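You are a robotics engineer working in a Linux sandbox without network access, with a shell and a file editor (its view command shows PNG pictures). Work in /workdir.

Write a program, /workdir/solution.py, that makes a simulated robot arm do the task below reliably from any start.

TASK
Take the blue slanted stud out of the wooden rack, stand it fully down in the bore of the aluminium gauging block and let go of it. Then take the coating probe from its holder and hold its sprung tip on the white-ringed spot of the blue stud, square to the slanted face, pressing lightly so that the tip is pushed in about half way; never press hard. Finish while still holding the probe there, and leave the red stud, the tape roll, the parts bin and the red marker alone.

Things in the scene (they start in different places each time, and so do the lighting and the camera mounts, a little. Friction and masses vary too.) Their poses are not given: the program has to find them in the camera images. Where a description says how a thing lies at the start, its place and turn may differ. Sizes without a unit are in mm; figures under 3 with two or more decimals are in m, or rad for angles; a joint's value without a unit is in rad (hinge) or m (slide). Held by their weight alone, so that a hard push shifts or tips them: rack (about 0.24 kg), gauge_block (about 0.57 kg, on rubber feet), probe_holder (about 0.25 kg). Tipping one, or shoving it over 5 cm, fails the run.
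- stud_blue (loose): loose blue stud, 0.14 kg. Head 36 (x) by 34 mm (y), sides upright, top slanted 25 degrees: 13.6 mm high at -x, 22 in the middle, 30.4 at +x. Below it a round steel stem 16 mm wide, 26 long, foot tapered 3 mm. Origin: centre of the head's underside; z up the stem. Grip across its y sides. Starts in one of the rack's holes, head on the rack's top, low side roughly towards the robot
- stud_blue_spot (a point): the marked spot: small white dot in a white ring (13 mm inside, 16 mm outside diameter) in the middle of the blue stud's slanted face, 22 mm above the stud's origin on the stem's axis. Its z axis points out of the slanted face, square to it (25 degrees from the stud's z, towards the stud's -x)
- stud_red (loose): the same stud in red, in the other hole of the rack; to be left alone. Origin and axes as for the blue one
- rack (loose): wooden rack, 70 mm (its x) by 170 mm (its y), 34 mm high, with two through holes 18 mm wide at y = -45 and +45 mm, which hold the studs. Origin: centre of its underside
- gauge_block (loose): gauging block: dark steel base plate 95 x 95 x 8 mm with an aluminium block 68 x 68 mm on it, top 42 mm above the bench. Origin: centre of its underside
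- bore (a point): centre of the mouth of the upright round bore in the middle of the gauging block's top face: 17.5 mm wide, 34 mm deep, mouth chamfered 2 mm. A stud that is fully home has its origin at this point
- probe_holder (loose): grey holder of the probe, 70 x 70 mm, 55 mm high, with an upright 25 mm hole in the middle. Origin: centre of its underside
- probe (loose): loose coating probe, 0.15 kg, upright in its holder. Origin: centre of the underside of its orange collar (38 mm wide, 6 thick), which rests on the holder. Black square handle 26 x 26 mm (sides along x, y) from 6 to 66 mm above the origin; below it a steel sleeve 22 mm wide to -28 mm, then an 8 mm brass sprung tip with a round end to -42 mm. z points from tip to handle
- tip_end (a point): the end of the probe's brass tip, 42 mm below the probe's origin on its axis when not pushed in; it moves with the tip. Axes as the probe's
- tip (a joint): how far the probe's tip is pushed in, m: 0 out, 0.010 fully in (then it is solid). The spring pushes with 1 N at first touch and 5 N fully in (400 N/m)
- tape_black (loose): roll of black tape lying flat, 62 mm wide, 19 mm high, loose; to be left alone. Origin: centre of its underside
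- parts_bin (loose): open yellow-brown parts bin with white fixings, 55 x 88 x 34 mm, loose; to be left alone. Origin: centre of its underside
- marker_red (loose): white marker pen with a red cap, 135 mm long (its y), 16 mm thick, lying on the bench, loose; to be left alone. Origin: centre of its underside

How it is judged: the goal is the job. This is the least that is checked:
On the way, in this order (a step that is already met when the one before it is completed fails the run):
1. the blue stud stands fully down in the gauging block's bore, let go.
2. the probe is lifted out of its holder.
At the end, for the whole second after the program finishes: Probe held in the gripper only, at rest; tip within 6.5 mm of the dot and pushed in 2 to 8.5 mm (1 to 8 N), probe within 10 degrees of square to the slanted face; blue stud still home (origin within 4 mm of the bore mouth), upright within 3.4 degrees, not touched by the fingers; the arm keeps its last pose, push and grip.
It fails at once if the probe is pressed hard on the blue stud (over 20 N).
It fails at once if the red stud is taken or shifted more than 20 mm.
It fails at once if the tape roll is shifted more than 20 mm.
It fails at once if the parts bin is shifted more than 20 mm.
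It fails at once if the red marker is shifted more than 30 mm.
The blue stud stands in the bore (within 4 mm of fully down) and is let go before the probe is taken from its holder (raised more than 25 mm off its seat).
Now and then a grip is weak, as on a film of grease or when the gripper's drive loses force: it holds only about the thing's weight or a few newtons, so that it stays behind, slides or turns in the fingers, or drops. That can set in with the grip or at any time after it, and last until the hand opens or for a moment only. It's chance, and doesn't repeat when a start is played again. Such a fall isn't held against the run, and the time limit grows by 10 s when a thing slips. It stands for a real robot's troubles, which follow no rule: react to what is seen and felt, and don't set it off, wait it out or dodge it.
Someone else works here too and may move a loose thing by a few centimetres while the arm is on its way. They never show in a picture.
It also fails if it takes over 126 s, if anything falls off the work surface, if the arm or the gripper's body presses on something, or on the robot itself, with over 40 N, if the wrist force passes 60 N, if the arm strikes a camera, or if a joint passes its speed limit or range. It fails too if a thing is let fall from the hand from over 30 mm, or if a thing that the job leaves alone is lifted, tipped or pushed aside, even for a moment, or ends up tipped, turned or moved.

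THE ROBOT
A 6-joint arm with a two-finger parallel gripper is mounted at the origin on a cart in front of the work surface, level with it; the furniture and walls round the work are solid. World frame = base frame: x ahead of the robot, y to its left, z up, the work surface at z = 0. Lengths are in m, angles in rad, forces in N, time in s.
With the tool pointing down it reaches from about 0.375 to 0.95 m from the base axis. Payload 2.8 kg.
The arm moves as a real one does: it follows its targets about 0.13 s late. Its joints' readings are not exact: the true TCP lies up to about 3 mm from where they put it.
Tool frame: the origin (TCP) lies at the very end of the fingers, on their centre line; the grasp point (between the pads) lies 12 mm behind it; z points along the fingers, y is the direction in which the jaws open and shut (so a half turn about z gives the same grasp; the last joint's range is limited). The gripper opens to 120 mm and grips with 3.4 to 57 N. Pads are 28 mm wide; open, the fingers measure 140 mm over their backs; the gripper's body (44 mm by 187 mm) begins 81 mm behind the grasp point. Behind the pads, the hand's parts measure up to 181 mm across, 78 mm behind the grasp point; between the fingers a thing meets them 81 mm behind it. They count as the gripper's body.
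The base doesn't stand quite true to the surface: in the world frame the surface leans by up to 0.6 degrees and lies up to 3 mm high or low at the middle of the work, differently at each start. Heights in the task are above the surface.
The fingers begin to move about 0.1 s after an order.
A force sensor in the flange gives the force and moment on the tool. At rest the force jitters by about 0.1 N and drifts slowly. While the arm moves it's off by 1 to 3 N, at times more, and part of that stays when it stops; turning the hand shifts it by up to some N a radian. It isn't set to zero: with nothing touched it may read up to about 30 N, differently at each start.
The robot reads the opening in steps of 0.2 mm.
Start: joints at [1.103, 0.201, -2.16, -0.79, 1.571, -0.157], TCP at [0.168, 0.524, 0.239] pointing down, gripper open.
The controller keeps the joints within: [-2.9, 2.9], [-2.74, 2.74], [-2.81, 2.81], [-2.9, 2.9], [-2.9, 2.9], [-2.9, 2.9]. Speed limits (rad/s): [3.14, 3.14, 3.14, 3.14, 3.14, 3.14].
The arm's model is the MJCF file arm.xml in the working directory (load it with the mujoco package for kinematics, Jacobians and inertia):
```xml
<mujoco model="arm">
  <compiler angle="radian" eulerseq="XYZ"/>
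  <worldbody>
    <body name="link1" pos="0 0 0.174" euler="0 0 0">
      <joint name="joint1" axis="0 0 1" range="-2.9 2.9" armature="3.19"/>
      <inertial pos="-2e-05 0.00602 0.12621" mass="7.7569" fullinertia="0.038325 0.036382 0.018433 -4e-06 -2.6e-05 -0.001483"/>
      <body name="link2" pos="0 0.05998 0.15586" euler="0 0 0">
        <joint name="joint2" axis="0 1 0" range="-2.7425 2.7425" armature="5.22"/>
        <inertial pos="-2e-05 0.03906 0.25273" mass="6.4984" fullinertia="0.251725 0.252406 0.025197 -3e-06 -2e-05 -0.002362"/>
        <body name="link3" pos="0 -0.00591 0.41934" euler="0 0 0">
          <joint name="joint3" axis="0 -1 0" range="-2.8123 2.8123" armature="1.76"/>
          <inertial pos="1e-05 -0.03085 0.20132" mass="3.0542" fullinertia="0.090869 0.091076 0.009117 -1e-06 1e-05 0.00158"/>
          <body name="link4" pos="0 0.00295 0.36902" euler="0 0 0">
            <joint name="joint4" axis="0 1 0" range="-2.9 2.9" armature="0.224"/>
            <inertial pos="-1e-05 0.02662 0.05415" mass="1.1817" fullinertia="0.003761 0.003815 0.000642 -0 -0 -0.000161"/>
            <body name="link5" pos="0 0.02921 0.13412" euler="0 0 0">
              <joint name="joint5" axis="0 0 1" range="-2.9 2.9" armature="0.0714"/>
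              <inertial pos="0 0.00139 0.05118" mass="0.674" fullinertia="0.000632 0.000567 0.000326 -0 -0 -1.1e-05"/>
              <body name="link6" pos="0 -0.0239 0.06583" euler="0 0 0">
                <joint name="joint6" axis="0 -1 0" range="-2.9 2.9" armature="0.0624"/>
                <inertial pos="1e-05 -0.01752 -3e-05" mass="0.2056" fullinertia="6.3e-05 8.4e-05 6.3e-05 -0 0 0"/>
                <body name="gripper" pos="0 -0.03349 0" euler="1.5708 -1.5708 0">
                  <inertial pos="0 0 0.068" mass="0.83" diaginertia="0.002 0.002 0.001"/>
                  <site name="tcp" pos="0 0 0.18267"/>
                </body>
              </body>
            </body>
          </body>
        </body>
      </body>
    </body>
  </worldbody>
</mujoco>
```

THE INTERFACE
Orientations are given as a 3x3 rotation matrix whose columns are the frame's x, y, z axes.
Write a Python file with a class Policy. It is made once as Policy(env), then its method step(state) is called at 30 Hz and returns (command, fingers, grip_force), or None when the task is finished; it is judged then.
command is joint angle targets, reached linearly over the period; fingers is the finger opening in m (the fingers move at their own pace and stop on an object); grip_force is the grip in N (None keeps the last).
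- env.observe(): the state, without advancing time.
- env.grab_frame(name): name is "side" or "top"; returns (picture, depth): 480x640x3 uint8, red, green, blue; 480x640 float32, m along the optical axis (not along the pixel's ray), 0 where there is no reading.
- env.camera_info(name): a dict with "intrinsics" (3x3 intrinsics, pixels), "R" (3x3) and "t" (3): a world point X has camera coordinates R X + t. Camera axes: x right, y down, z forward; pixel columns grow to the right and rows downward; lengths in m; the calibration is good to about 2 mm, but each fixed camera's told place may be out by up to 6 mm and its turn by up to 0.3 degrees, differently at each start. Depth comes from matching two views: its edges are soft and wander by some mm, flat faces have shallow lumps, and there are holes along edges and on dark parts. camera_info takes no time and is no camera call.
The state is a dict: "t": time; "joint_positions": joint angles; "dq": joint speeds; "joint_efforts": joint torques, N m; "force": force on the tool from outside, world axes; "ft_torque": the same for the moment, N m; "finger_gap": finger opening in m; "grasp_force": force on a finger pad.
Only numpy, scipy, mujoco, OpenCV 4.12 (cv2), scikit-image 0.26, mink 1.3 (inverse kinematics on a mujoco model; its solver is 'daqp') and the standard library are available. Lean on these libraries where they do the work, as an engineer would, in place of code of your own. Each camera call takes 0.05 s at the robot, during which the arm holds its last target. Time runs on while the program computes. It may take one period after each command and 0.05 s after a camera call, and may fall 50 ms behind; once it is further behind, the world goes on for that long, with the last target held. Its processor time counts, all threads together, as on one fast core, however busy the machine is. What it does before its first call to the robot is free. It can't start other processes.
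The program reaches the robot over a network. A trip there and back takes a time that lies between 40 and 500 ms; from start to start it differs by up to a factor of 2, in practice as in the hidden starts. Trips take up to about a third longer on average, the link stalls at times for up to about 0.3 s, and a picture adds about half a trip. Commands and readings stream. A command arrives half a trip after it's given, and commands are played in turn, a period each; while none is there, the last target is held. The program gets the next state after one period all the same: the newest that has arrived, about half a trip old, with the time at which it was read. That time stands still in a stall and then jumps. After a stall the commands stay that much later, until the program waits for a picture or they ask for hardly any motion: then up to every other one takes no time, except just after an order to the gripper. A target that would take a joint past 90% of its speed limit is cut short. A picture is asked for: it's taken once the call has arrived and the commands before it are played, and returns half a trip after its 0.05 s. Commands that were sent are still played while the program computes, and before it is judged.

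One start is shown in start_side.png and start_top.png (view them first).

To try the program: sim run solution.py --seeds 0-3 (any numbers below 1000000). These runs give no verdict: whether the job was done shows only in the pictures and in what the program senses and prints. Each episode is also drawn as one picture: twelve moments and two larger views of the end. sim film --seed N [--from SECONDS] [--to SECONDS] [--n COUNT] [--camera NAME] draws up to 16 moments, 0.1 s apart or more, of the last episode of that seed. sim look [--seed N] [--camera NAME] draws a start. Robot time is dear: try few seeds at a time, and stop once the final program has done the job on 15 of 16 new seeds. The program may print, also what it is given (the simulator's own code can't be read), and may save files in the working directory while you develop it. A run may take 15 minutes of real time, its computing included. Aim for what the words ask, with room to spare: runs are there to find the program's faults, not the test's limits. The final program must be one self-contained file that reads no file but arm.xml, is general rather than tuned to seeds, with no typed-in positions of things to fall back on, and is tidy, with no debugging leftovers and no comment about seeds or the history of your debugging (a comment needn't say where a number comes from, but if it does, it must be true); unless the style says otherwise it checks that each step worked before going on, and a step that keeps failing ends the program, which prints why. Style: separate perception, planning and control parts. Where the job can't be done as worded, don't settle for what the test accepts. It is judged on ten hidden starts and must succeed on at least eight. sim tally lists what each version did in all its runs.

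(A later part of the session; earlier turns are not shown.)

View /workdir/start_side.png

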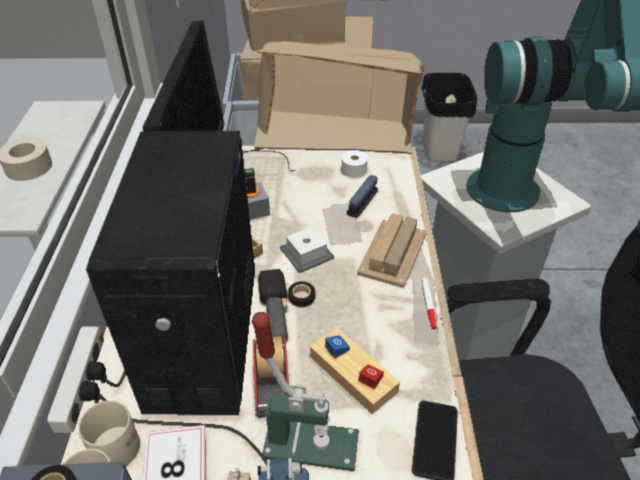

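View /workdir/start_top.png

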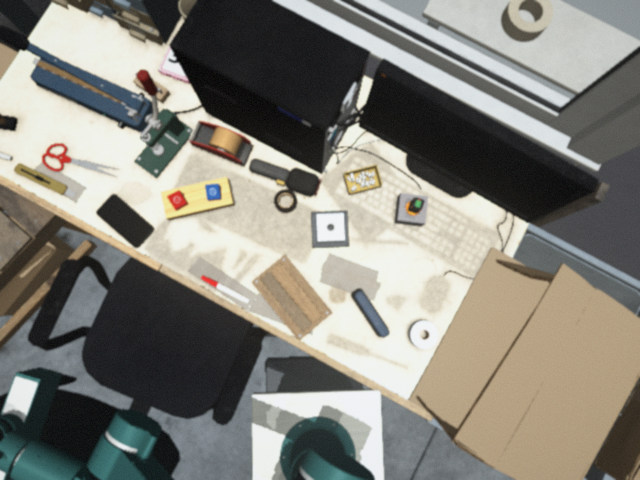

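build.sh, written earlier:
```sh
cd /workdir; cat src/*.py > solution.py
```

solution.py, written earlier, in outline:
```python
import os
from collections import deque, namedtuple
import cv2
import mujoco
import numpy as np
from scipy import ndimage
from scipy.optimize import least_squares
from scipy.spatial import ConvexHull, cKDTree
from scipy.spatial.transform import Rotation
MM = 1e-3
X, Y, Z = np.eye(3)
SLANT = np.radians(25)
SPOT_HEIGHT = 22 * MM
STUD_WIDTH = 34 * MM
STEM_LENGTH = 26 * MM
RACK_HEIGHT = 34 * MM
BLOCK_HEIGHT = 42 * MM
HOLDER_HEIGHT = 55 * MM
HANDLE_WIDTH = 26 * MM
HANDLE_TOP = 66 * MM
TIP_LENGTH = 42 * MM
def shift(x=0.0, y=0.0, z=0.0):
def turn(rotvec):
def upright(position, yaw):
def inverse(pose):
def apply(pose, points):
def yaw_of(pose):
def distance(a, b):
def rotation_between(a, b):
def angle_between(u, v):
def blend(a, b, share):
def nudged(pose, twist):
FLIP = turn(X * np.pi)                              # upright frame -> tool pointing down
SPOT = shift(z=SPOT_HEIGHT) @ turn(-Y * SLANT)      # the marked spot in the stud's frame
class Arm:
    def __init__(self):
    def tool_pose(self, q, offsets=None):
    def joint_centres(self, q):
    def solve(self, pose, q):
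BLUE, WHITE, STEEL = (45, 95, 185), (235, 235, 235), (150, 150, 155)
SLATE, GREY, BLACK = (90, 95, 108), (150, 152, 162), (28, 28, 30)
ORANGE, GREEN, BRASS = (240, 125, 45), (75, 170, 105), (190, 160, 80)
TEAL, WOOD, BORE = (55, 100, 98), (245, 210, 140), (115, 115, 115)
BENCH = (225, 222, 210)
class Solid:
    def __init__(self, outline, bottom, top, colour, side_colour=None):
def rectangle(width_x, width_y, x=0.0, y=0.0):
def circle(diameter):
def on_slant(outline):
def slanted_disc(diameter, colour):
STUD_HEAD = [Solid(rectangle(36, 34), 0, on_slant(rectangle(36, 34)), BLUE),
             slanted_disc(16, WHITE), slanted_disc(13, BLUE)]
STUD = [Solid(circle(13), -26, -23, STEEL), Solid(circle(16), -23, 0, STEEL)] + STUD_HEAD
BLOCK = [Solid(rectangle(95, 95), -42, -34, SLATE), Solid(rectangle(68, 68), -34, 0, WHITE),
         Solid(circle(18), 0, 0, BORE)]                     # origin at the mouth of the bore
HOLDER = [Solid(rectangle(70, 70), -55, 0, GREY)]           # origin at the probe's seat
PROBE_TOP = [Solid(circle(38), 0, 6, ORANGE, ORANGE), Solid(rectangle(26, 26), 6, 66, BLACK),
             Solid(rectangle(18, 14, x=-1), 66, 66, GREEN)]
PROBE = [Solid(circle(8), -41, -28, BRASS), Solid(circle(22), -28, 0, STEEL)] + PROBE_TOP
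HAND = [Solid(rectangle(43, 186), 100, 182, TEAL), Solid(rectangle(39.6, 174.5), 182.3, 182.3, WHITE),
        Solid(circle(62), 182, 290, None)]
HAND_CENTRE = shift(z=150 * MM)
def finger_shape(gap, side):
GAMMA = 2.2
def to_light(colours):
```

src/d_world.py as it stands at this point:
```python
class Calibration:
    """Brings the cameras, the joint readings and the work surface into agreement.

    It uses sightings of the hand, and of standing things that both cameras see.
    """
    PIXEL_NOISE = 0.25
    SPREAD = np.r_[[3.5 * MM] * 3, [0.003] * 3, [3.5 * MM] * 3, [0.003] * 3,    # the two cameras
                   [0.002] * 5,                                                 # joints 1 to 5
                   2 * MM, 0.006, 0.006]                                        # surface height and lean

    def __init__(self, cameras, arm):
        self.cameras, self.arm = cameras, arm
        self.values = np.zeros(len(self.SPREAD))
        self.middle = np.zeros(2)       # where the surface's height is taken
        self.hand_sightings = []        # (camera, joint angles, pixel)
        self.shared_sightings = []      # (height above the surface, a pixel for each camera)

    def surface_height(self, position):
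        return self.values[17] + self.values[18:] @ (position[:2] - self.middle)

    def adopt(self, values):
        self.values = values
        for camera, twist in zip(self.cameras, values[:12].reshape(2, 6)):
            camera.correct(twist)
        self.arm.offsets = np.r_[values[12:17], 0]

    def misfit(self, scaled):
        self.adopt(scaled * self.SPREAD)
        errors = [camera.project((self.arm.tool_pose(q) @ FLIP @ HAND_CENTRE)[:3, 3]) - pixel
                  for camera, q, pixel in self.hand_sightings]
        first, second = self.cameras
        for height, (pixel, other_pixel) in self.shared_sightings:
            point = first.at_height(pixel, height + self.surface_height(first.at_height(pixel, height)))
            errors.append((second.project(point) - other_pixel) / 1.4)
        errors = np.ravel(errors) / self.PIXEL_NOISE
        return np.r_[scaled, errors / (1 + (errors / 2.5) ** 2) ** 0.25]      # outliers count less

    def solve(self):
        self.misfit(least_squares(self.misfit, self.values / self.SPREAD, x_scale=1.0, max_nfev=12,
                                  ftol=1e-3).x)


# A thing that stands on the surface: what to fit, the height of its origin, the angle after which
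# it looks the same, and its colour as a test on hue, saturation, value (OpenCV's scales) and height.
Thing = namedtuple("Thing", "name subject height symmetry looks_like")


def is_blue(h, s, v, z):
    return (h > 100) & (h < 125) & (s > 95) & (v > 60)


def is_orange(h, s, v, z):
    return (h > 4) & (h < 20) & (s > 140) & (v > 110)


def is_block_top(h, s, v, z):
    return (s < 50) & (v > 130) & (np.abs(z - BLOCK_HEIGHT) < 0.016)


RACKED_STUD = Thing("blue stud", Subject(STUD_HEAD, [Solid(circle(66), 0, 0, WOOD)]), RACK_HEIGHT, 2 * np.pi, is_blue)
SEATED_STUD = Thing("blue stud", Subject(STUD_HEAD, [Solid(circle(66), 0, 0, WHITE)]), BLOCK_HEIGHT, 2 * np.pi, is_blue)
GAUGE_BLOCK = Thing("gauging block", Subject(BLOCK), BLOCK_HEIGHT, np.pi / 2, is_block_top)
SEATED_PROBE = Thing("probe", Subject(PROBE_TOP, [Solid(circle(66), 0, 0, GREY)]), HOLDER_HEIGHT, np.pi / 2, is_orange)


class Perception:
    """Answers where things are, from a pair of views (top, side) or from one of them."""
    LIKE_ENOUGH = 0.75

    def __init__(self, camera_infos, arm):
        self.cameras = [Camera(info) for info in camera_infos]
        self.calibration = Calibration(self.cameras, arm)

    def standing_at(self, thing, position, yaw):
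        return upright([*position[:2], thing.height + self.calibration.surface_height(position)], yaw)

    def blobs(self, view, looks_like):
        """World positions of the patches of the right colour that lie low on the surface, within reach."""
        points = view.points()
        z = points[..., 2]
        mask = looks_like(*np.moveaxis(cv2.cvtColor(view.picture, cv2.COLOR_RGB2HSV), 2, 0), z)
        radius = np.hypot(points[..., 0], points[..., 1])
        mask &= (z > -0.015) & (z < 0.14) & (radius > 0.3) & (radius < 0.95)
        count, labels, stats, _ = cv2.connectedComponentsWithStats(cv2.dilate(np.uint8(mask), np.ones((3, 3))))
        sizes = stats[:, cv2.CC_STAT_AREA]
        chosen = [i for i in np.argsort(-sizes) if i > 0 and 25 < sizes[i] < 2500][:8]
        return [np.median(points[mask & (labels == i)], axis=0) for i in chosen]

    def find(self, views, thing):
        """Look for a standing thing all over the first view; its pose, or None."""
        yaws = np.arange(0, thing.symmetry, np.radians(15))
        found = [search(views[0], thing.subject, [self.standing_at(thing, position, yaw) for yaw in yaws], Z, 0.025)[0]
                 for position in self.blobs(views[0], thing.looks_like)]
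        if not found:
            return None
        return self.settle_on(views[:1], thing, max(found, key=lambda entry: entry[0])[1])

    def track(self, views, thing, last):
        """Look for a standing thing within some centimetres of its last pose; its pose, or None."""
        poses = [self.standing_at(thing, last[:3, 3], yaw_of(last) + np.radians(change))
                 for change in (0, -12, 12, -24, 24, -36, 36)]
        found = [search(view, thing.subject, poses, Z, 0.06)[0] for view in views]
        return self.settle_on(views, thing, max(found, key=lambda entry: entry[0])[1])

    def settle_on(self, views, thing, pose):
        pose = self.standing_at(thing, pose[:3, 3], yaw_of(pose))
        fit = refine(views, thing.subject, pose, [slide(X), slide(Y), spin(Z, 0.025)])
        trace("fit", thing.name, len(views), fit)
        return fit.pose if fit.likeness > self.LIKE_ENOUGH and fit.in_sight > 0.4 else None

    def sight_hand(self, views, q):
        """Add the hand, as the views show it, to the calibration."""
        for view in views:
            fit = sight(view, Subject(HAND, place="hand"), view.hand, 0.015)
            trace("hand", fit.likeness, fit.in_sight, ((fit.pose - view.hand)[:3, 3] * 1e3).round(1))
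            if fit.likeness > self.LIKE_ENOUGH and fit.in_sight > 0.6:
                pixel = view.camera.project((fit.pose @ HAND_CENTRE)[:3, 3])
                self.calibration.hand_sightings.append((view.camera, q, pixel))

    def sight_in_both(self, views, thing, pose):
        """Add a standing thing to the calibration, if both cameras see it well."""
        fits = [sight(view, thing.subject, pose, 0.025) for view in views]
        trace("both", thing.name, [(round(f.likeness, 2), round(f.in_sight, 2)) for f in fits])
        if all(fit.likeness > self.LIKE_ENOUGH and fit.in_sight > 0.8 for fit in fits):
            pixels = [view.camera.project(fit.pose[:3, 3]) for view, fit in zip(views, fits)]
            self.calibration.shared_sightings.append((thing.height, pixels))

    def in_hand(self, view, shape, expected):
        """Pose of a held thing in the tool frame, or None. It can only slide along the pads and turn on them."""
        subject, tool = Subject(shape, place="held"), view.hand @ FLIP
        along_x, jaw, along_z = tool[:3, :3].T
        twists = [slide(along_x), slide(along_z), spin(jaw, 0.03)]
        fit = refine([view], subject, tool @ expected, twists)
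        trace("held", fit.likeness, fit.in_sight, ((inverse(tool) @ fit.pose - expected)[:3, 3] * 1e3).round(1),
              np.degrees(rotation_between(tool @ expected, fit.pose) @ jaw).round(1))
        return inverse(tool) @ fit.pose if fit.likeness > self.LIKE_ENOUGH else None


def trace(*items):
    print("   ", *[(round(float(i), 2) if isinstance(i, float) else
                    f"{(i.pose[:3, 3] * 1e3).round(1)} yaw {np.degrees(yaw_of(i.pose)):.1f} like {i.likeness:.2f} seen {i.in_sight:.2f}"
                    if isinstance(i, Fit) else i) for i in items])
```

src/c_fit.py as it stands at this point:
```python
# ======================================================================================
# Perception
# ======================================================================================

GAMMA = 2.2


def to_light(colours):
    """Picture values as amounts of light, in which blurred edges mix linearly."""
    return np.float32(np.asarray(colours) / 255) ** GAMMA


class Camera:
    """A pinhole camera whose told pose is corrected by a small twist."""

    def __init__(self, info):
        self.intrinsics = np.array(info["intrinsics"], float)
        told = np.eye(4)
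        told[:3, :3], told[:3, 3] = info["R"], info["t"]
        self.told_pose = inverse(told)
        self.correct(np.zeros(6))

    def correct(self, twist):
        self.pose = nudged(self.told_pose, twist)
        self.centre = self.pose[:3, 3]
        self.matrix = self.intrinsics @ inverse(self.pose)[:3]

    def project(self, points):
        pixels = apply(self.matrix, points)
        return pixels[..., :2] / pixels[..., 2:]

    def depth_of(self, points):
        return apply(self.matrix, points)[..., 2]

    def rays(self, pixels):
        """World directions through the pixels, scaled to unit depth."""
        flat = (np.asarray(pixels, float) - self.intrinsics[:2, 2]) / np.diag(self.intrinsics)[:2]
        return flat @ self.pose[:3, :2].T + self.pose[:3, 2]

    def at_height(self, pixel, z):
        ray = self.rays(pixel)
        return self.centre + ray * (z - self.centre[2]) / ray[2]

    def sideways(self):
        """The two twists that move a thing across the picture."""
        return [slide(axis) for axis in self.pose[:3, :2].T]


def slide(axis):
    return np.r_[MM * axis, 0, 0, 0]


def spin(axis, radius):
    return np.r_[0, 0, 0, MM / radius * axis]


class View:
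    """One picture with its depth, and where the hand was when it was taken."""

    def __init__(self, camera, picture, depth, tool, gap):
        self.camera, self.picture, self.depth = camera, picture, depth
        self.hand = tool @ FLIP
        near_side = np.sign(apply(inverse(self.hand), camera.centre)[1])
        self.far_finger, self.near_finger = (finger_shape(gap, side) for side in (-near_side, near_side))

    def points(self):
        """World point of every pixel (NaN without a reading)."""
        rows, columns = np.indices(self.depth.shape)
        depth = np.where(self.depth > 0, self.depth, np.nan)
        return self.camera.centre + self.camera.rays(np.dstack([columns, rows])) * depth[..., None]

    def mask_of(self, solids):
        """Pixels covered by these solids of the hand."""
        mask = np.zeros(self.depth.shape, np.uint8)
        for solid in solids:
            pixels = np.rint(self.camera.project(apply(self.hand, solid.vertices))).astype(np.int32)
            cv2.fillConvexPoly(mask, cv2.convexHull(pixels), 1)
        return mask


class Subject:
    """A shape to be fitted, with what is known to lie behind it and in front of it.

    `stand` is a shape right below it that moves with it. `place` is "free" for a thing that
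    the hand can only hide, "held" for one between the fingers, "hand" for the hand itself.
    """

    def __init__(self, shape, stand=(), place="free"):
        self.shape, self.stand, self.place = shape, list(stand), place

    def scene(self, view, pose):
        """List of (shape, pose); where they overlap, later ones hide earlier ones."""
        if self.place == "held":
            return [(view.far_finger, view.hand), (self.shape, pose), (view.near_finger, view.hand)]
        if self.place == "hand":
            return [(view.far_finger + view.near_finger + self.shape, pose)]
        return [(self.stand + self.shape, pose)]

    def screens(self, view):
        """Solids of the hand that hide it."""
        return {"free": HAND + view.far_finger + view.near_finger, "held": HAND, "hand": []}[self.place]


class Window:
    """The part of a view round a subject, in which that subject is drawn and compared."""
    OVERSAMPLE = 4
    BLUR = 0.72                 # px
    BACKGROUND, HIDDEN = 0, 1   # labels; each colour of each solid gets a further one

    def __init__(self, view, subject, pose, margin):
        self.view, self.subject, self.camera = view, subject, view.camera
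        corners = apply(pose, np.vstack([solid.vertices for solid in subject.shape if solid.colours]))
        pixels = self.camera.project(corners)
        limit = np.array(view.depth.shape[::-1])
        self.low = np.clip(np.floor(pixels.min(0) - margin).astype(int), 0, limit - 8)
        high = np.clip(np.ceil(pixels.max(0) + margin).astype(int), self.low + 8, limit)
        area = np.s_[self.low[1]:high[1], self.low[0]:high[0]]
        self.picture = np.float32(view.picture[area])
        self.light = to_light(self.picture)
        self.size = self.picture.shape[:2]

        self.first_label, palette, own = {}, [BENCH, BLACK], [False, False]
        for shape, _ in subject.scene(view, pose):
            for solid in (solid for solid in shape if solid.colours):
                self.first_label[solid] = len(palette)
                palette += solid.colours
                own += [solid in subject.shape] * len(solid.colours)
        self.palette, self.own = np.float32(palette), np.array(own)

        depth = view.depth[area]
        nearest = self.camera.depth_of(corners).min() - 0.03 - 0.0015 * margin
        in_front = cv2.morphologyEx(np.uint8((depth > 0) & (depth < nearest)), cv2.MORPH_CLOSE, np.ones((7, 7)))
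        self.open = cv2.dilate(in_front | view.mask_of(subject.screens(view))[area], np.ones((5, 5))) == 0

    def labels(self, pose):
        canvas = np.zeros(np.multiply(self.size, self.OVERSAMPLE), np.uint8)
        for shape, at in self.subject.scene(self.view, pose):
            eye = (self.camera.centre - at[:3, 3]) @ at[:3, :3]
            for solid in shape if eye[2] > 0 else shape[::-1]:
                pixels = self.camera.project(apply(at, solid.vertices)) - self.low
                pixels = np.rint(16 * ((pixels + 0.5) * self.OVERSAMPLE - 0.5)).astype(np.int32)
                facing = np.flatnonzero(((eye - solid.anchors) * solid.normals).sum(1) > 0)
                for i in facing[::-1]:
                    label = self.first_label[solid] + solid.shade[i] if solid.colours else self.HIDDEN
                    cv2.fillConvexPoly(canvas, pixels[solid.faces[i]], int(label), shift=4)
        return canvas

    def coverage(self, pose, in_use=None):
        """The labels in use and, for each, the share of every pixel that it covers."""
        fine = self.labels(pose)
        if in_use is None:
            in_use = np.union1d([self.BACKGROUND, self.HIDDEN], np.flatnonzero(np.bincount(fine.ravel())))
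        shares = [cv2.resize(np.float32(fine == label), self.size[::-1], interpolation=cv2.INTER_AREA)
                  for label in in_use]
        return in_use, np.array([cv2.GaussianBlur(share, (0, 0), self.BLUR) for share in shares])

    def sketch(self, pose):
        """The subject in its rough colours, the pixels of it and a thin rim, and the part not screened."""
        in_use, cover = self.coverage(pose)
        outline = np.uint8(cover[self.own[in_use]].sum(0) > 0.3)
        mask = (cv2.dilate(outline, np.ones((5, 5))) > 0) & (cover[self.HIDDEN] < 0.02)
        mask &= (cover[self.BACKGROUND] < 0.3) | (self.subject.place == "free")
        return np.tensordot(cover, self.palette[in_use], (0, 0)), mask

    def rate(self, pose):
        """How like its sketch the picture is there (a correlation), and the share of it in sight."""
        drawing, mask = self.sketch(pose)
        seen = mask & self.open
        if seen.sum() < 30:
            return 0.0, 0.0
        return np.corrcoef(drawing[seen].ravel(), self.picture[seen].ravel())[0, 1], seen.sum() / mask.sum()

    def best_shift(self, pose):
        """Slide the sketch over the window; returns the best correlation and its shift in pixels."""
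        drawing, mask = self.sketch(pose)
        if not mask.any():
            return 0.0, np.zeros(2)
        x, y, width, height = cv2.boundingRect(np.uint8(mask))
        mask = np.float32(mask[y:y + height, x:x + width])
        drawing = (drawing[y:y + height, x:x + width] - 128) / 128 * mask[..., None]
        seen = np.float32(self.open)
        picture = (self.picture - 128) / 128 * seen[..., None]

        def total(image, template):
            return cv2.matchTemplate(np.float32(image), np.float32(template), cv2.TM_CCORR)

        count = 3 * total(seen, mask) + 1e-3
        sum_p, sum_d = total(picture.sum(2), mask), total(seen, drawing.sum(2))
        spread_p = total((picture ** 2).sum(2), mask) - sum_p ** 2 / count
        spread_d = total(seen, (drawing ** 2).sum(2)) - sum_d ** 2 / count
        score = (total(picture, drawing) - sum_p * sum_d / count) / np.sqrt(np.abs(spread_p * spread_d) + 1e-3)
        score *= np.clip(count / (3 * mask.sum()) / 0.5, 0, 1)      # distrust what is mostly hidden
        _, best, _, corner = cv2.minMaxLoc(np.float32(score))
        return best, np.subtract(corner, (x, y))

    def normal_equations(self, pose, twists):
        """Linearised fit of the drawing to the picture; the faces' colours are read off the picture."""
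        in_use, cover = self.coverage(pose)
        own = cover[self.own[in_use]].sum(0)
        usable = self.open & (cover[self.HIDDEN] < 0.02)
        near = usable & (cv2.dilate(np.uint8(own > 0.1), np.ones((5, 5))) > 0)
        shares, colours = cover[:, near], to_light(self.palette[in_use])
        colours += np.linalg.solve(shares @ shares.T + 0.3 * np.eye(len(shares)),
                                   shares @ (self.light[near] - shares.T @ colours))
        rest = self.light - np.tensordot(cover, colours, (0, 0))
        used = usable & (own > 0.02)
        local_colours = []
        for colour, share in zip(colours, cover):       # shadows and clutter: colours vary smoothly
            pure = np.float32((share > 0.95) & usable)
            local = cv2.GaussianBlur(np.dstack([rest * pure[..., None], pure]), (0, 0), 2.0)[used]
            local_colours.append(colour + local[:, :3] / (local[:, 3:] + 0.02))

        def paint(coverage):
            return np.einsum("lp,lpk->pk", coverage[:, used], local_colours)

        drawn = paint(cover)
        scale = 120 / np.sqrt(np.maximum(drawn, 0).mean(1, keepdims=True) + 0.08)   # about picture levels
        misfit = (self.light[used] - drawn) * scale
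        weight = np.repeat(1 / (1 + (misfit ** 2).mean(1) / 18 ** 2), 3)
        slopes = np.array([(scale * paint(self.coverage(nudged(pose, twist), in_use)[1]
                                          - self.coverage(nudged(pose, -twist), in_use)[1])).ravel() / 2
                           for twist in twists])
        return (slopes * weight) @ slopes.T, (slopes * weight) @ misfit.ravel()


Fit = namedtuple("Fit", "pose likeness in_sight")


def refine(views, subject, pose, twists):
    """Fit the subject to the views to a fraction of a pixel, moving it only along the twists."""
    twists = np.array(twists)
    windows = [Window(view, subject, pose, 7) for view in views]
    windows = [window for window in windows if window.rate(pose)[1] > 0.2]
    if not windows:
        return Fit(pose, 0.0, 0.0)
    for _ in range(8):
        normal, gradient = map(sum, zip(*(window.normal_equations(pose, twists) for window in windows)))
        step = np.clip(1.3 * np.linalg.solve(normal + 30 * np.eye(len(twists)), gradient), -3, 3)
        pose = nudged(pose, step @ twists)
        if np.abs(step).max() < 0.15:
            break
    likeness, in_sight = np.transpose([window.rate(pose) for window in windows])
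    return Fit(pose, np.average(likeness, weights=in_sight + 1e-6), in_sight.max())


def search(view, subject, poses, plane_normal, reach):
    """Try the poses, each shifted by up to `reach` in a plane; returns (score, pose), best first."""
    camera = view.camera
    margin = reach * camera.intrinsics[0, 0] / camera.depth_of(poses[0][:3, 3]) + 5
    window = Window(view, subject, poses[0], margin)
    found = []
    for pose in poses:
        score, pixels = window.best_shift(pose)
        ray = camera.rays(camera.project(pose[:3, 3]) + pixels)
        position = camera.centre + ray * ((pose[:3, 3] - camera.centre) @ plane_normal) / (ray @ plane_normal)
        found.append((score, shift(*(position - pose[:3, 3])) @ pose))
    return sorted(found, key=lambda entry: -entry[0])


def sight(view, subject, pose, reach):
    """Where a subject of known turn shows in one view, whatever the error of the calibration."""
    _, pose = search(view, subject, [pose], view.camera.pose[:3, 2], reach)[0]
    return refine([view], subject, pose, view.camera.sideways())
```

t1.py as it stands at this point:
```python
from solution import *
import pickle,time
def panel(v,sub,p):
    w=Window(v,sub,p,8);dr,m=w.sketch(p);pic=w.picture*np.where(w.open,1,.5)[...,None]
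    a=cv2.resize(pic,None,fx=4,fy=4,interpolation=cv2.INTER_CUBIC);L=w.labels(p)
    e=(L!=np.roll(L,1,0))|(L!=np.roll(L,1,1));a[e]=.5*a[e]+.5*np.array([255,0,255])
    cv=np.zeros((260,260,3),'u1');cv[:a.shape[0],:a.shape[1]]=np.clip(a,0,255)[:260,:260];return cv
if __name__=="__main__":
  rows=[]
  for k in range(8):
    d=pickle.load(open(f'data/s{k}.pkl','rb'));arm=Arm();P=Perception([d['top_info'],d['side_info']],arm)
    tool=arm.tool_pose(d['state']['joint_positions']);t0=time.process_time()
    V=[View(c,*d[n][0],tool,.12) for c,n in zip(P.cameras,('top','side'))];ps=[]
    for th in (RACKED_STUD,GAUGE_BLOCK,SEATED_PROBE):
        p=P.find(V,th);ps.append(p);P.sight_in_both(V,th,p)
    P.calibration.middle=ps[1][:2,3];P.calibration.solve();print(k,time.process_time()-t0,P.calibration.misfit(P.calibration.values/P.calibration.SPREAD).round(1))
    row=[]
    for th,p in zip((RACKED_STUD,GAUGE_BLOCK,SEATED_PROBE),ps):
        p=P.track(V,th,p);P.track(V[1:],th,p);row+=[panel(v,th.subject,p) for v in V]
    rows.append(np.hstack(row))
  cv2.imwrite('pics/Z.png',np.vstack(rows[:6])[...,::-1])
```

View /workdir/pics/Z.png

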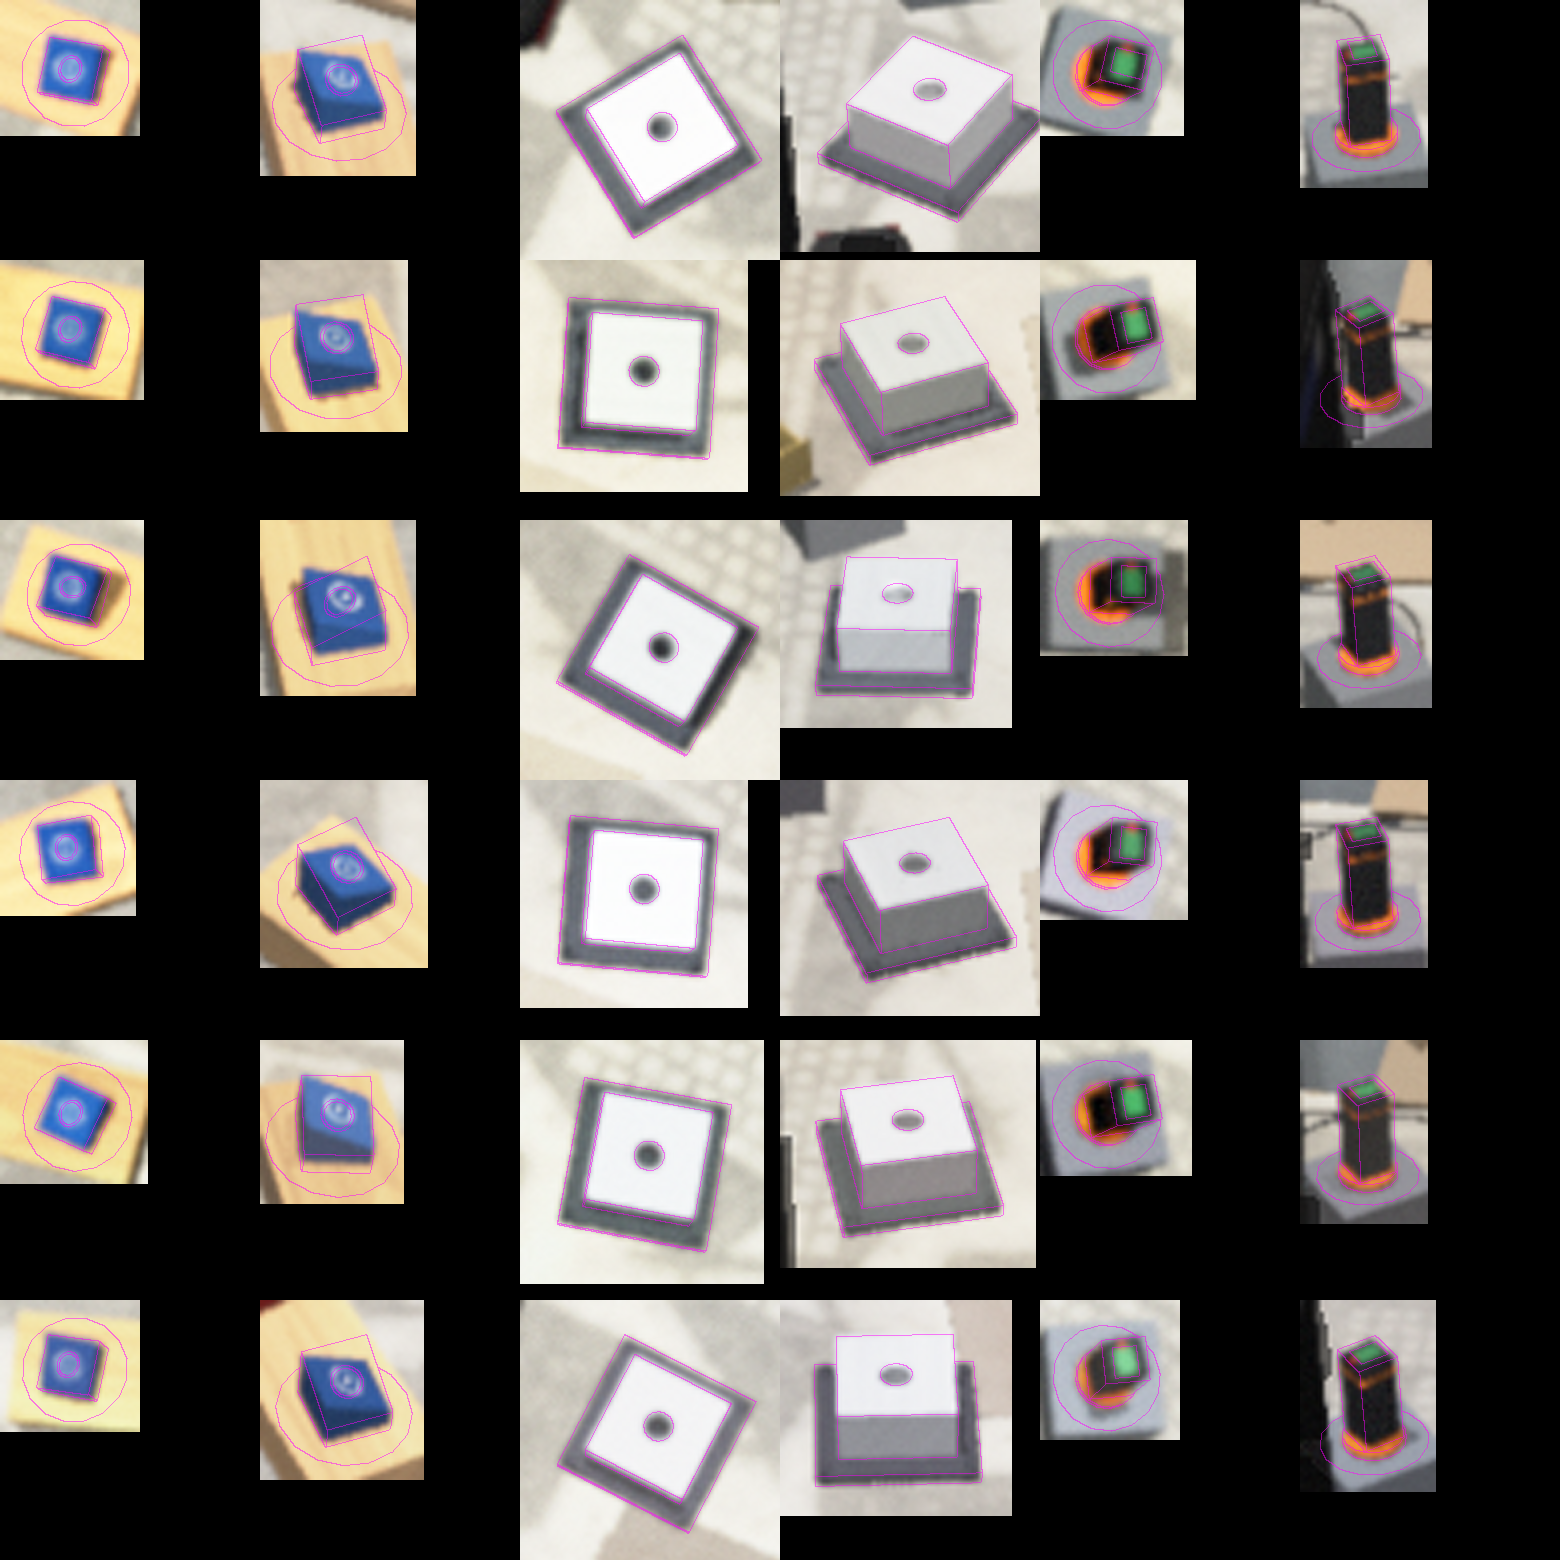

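```bash
cd /workdir; python - <<'E'
s=open('src/d_world.py').read()
a=s.index('    def find(self');b=s.index('    def settle_on')
s=s[:a]+'''    def find(self, views, thing):
        """Look for a standing thing all over the top view; its pose, or None."""
        yaws = np.arange(0, np.pi / 2, np.radians(15))
        found = [max(search(views[0], thing.subject, [self.standing_at(thing, position, yaw) for yaw in yaws],
                            Z, 0.025), key=score_of)
                 for position in self.blobs(views[0], thing.looks_like)]
        if not found:
            return None
        position = max(found, key=score_of).pose[:3, 3]
        poses = [self.standing_at(thing, position, yaw) for yaw in np.arange(0, thing.symmetry, np.radians(15))]
        per_view = [search(view, thing.subject, poses, Z, 0.02) for view in views]
        best = max(zip(*per_view), key=lambda matches: sum(map(score_of, matches)))[0]
        return self.settle_on(views[:1], thing, best.pose)

    def track(self, views, thing, last):
        """Look for a standing thing within some centimetres of its last pose; its pose, or None."""
        poses = [self.standing_at(thing, last[:3, 3], yaw_of(last) + np.radians(change))
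                 for change in (0, -12, 12, -24, 24, -36, 36)]
        found = [match for view in views for match in search(view, thing.subject, poses, Z, 0.06)]
        return self.settle_on(views, thing, max(found, key=score_of).pose)

'''+s[b:]
open('src/d_world.py','w').write(s)
s=open('src/c_fit.py').read()
s=s.replace('''Fit = namedtuple("Fit", "pose likeness in_sight")
''','''Match = namedtuple("Match", "pose score")
Fit = namedtuple("Fit", "pose likeness in_sight")


def score_of(match):
    return match.score
''').replace("returns (score, pose), best first","returns a Match for each").replace("found.append((score, shift(*(position - pose[:3, 3])) @ pose))","found.append(Match(shift(*(position - pose[:3, 3])) @ pose, score))").replace("return sorted(found, key=lambda entry: -entry[0])","return found").replace("    _, pose = search(view, subject, [pose], view.camera.pose[:3, 2], reach)[0]","    pose = search(view, subject, [pose], view.camera.pose[:3, 2], reach)[0].pose")
open('src/c_fit.py','w').write(s)
E
sh build.sh
cat > h3.py <<'E'
import solution
from solution import *
from t1 import panel
import pickle
solution.trace=lambda *a:None
D=[]
for k in (0,2,3,4,5,6,7):
    d=pickle.load(open(f'data/s{k}.pkl','rb'));arm=Arm();P=Perception([d['top_info'],d['side_info']],arm)
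    tool=arm.tool_pose(d['state']['joint_positions'])
    V=[View(c,np.mean([f[0] for f in d[n]],0).astype('u1'),d[n][0][1],tool,.12) for c,n in zip(P.cameras,('top','side'))]
    for th in (RACKED_STUD,GAUGE_BLOCK,SEATED_PROBE):
        p=P.find(V,th);P.sight_in_both(V,th,p)
    P.calibration.solve();p=P.track(V,th,p);y=(yaw_of(p)+np.pi/4)%(np.pi/2)-np.pi/4
    D.append([V,[upright(p[:3,3],y)]*2])
def sub(x):
    w,top,gx,gy,go,b0,b1,cd,ch=x
    return Subject([Solid(circle(cd),0,ch,ORANGE,ORANGE),Solid(rectangle(w,w),ch,b0,BLACK),Solid(rectangle(w,w),b0,b1,ORANGE),Solid(rectangle(w,w),b1,top,BLACK),Solid(rectangle(gx,gy,x=go),top,top,GREEN)],[Solid(circle(66),0,0,GREY)])
def cost(x,refit=False):
    s=sub(x);c=0
    for V,ps in D:
        for i,v in enumerate(V):
            if refit: ps[i]=refine([v],s,ps[i],v.camera.sideways()+[spin(Z,.015)]).pose
            w=Window(v,sub(x0),ps[i],4);w.subject=s;w.first_label={so:2+6*j for j,so in enumerate(s.stand+s.shape)}
            u,cov=w.coverage(ps[i]);m=w.open;A=cov[:,m].T;L=w.light[m]
            col=np.linalg.lstsq(A,L,rcond=1e-4)[0];r=(np.clip(A@col,1e-4,1)**(1/2.2)-L**(1/2.2))*255
            own=cv2.dilate(np.uint8(cov[w.own[u]].sum(0)>-1),np.ones((3,3)))[m]>0
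            c+=np.log1p((r**2).mean(1)/12**2)[(cov[0][m]<.9)].sum() if 0 else np.log1p((r**2).mean(1)/15**2).sum()
    return c
x0=np.array([26,66,18,14,-1,55,57.5,38,6.]);x=x0.copy()
for it in range(4):
    c=cost(x,True)
    for j in range(len(x)):
        for st in(1,.5):
            for sg in(1,-1):
                y=x.copy();y[j]+=sg*st;c2=cost(y)
                if c2<c:c,x=c2,y
    print(c,x)
print([[round(np.degrees(yaw_of(p)),1) for p in ps] for V,ps in D])
cv2.imwrite('pics/Z.png',cv2.resize(np.vstack([np.hstack([panel(V[i],sub(x),ps[i])[:200,:170] for V,ps in D]) for i in(0,1)]),None,fx=1.6,fy=1.6)[...,::-1])
E
python h3.py; python t1.py | grep stud | head -20;python h3.py >/dev/null
```

View /workdir/pics/Z.png

```text
7732.893 [25.  64.5 16.5 12.5 -1.  54.5 56.5 38.   5.5]
7544.7207 [24.5 63.5 15.5 11.  -1.  54.  56.5 38.   5.5]
7476.131 [24.5 63.  14.  10.5 -1.  53.  56.5 38.5  5.5]
7482.414 [24.5 63.5 14.5 10.5 -1.  53.5 57.  38.5  5. ]
[[np.float64(-12.1), np.float64(-13.4)], [np.float64(-2.2), np.float64(0.8)], [np.float64(-2.2), np.float64(-3.0)], [np.float64(7.5), np.float64(6.5)], [np.float64(12.5), np.float64(12.6)], [np.float64(-1.5), np.float64(-1.1)], [np.float64(-24.2), np.float64(-26.6)]]
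    fit blue stud 1 [520.4 201.7  34. ] yaw -13.3 like 0.93 seen 1.00
    both blue stud [(np.float64(0.93), np.float64(1.0)), (np.float64(0.92), np.float64(1.0))]
    fit blue stud 2 [516.1 201.7  34.9] yaw -12.8 like 0.93 seen 1.00
    fit blue stud 1 [516.1 201.5  34.9] yaw -11.6 like 0.92 seen 1.00
    fit blue stud 1 [589.  200.7  34. ] yaw -17.2 like 0.89 seen 1.00
    both blue stud [(np.float64(0.88), np.float64(1.0)), (np.float64(0.9), np.float64(1.0))]
    fit blue stud 2 [593.2 198.7  32.6] yaw -17.1 like 0.89 seen 1.00
    fit blue stud 1 [593.2 198.8  32.6] yaw -17.3 like 0.90 seen 1.00
    fit blue stud 1 [658.6 221.3  34. ] yaw -17.9 like 0.83 seen 1.00
    both blue stud [(np.float64(0.82), np.float64(1.0)), (np.float64(0.88), np.float64(1.0))]
    fit blue stud 2 [659.9 221.3  35.7] yaw -16.8 like 0.86 seen 1.00
    fit blue stud 1 [659.8 221.2  35.7] yaw -16.9 like 0.89 seen 1.00
    fit blue stud 1 [587.7 214.5  34. ] yaw 7.4 like 0.90 seen 1.00
    both blue stud [(np.float64(0.9), np.float64(1.0)), (np.float64(0.91), np.float64(1.0))]
    fit blue stud 2 [589.3 217.   31.9] yaw 7.8 like 0.91 seen 1.00
    fit blue stud 1 [589.4 217.   31.9] yaw 8.0 like 0.91 seen 1.00
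    fit blue stud 1 [506.7 247.7  34. ] yaw -28.3 like 0.94 seen 1.00
    both blue stud [(np.float64(0.94), np.float64(1.0)), (np.float64(0.9), np.float64(1.0))]
    fit blue stud 2 [509.2 247.   34.8] yaw -28.1 like 0.92 seen 1.00
    fit blue stud 1 [509.2 246.9  34.8] yaw -28.1 like 0.90 seen 1.00
```

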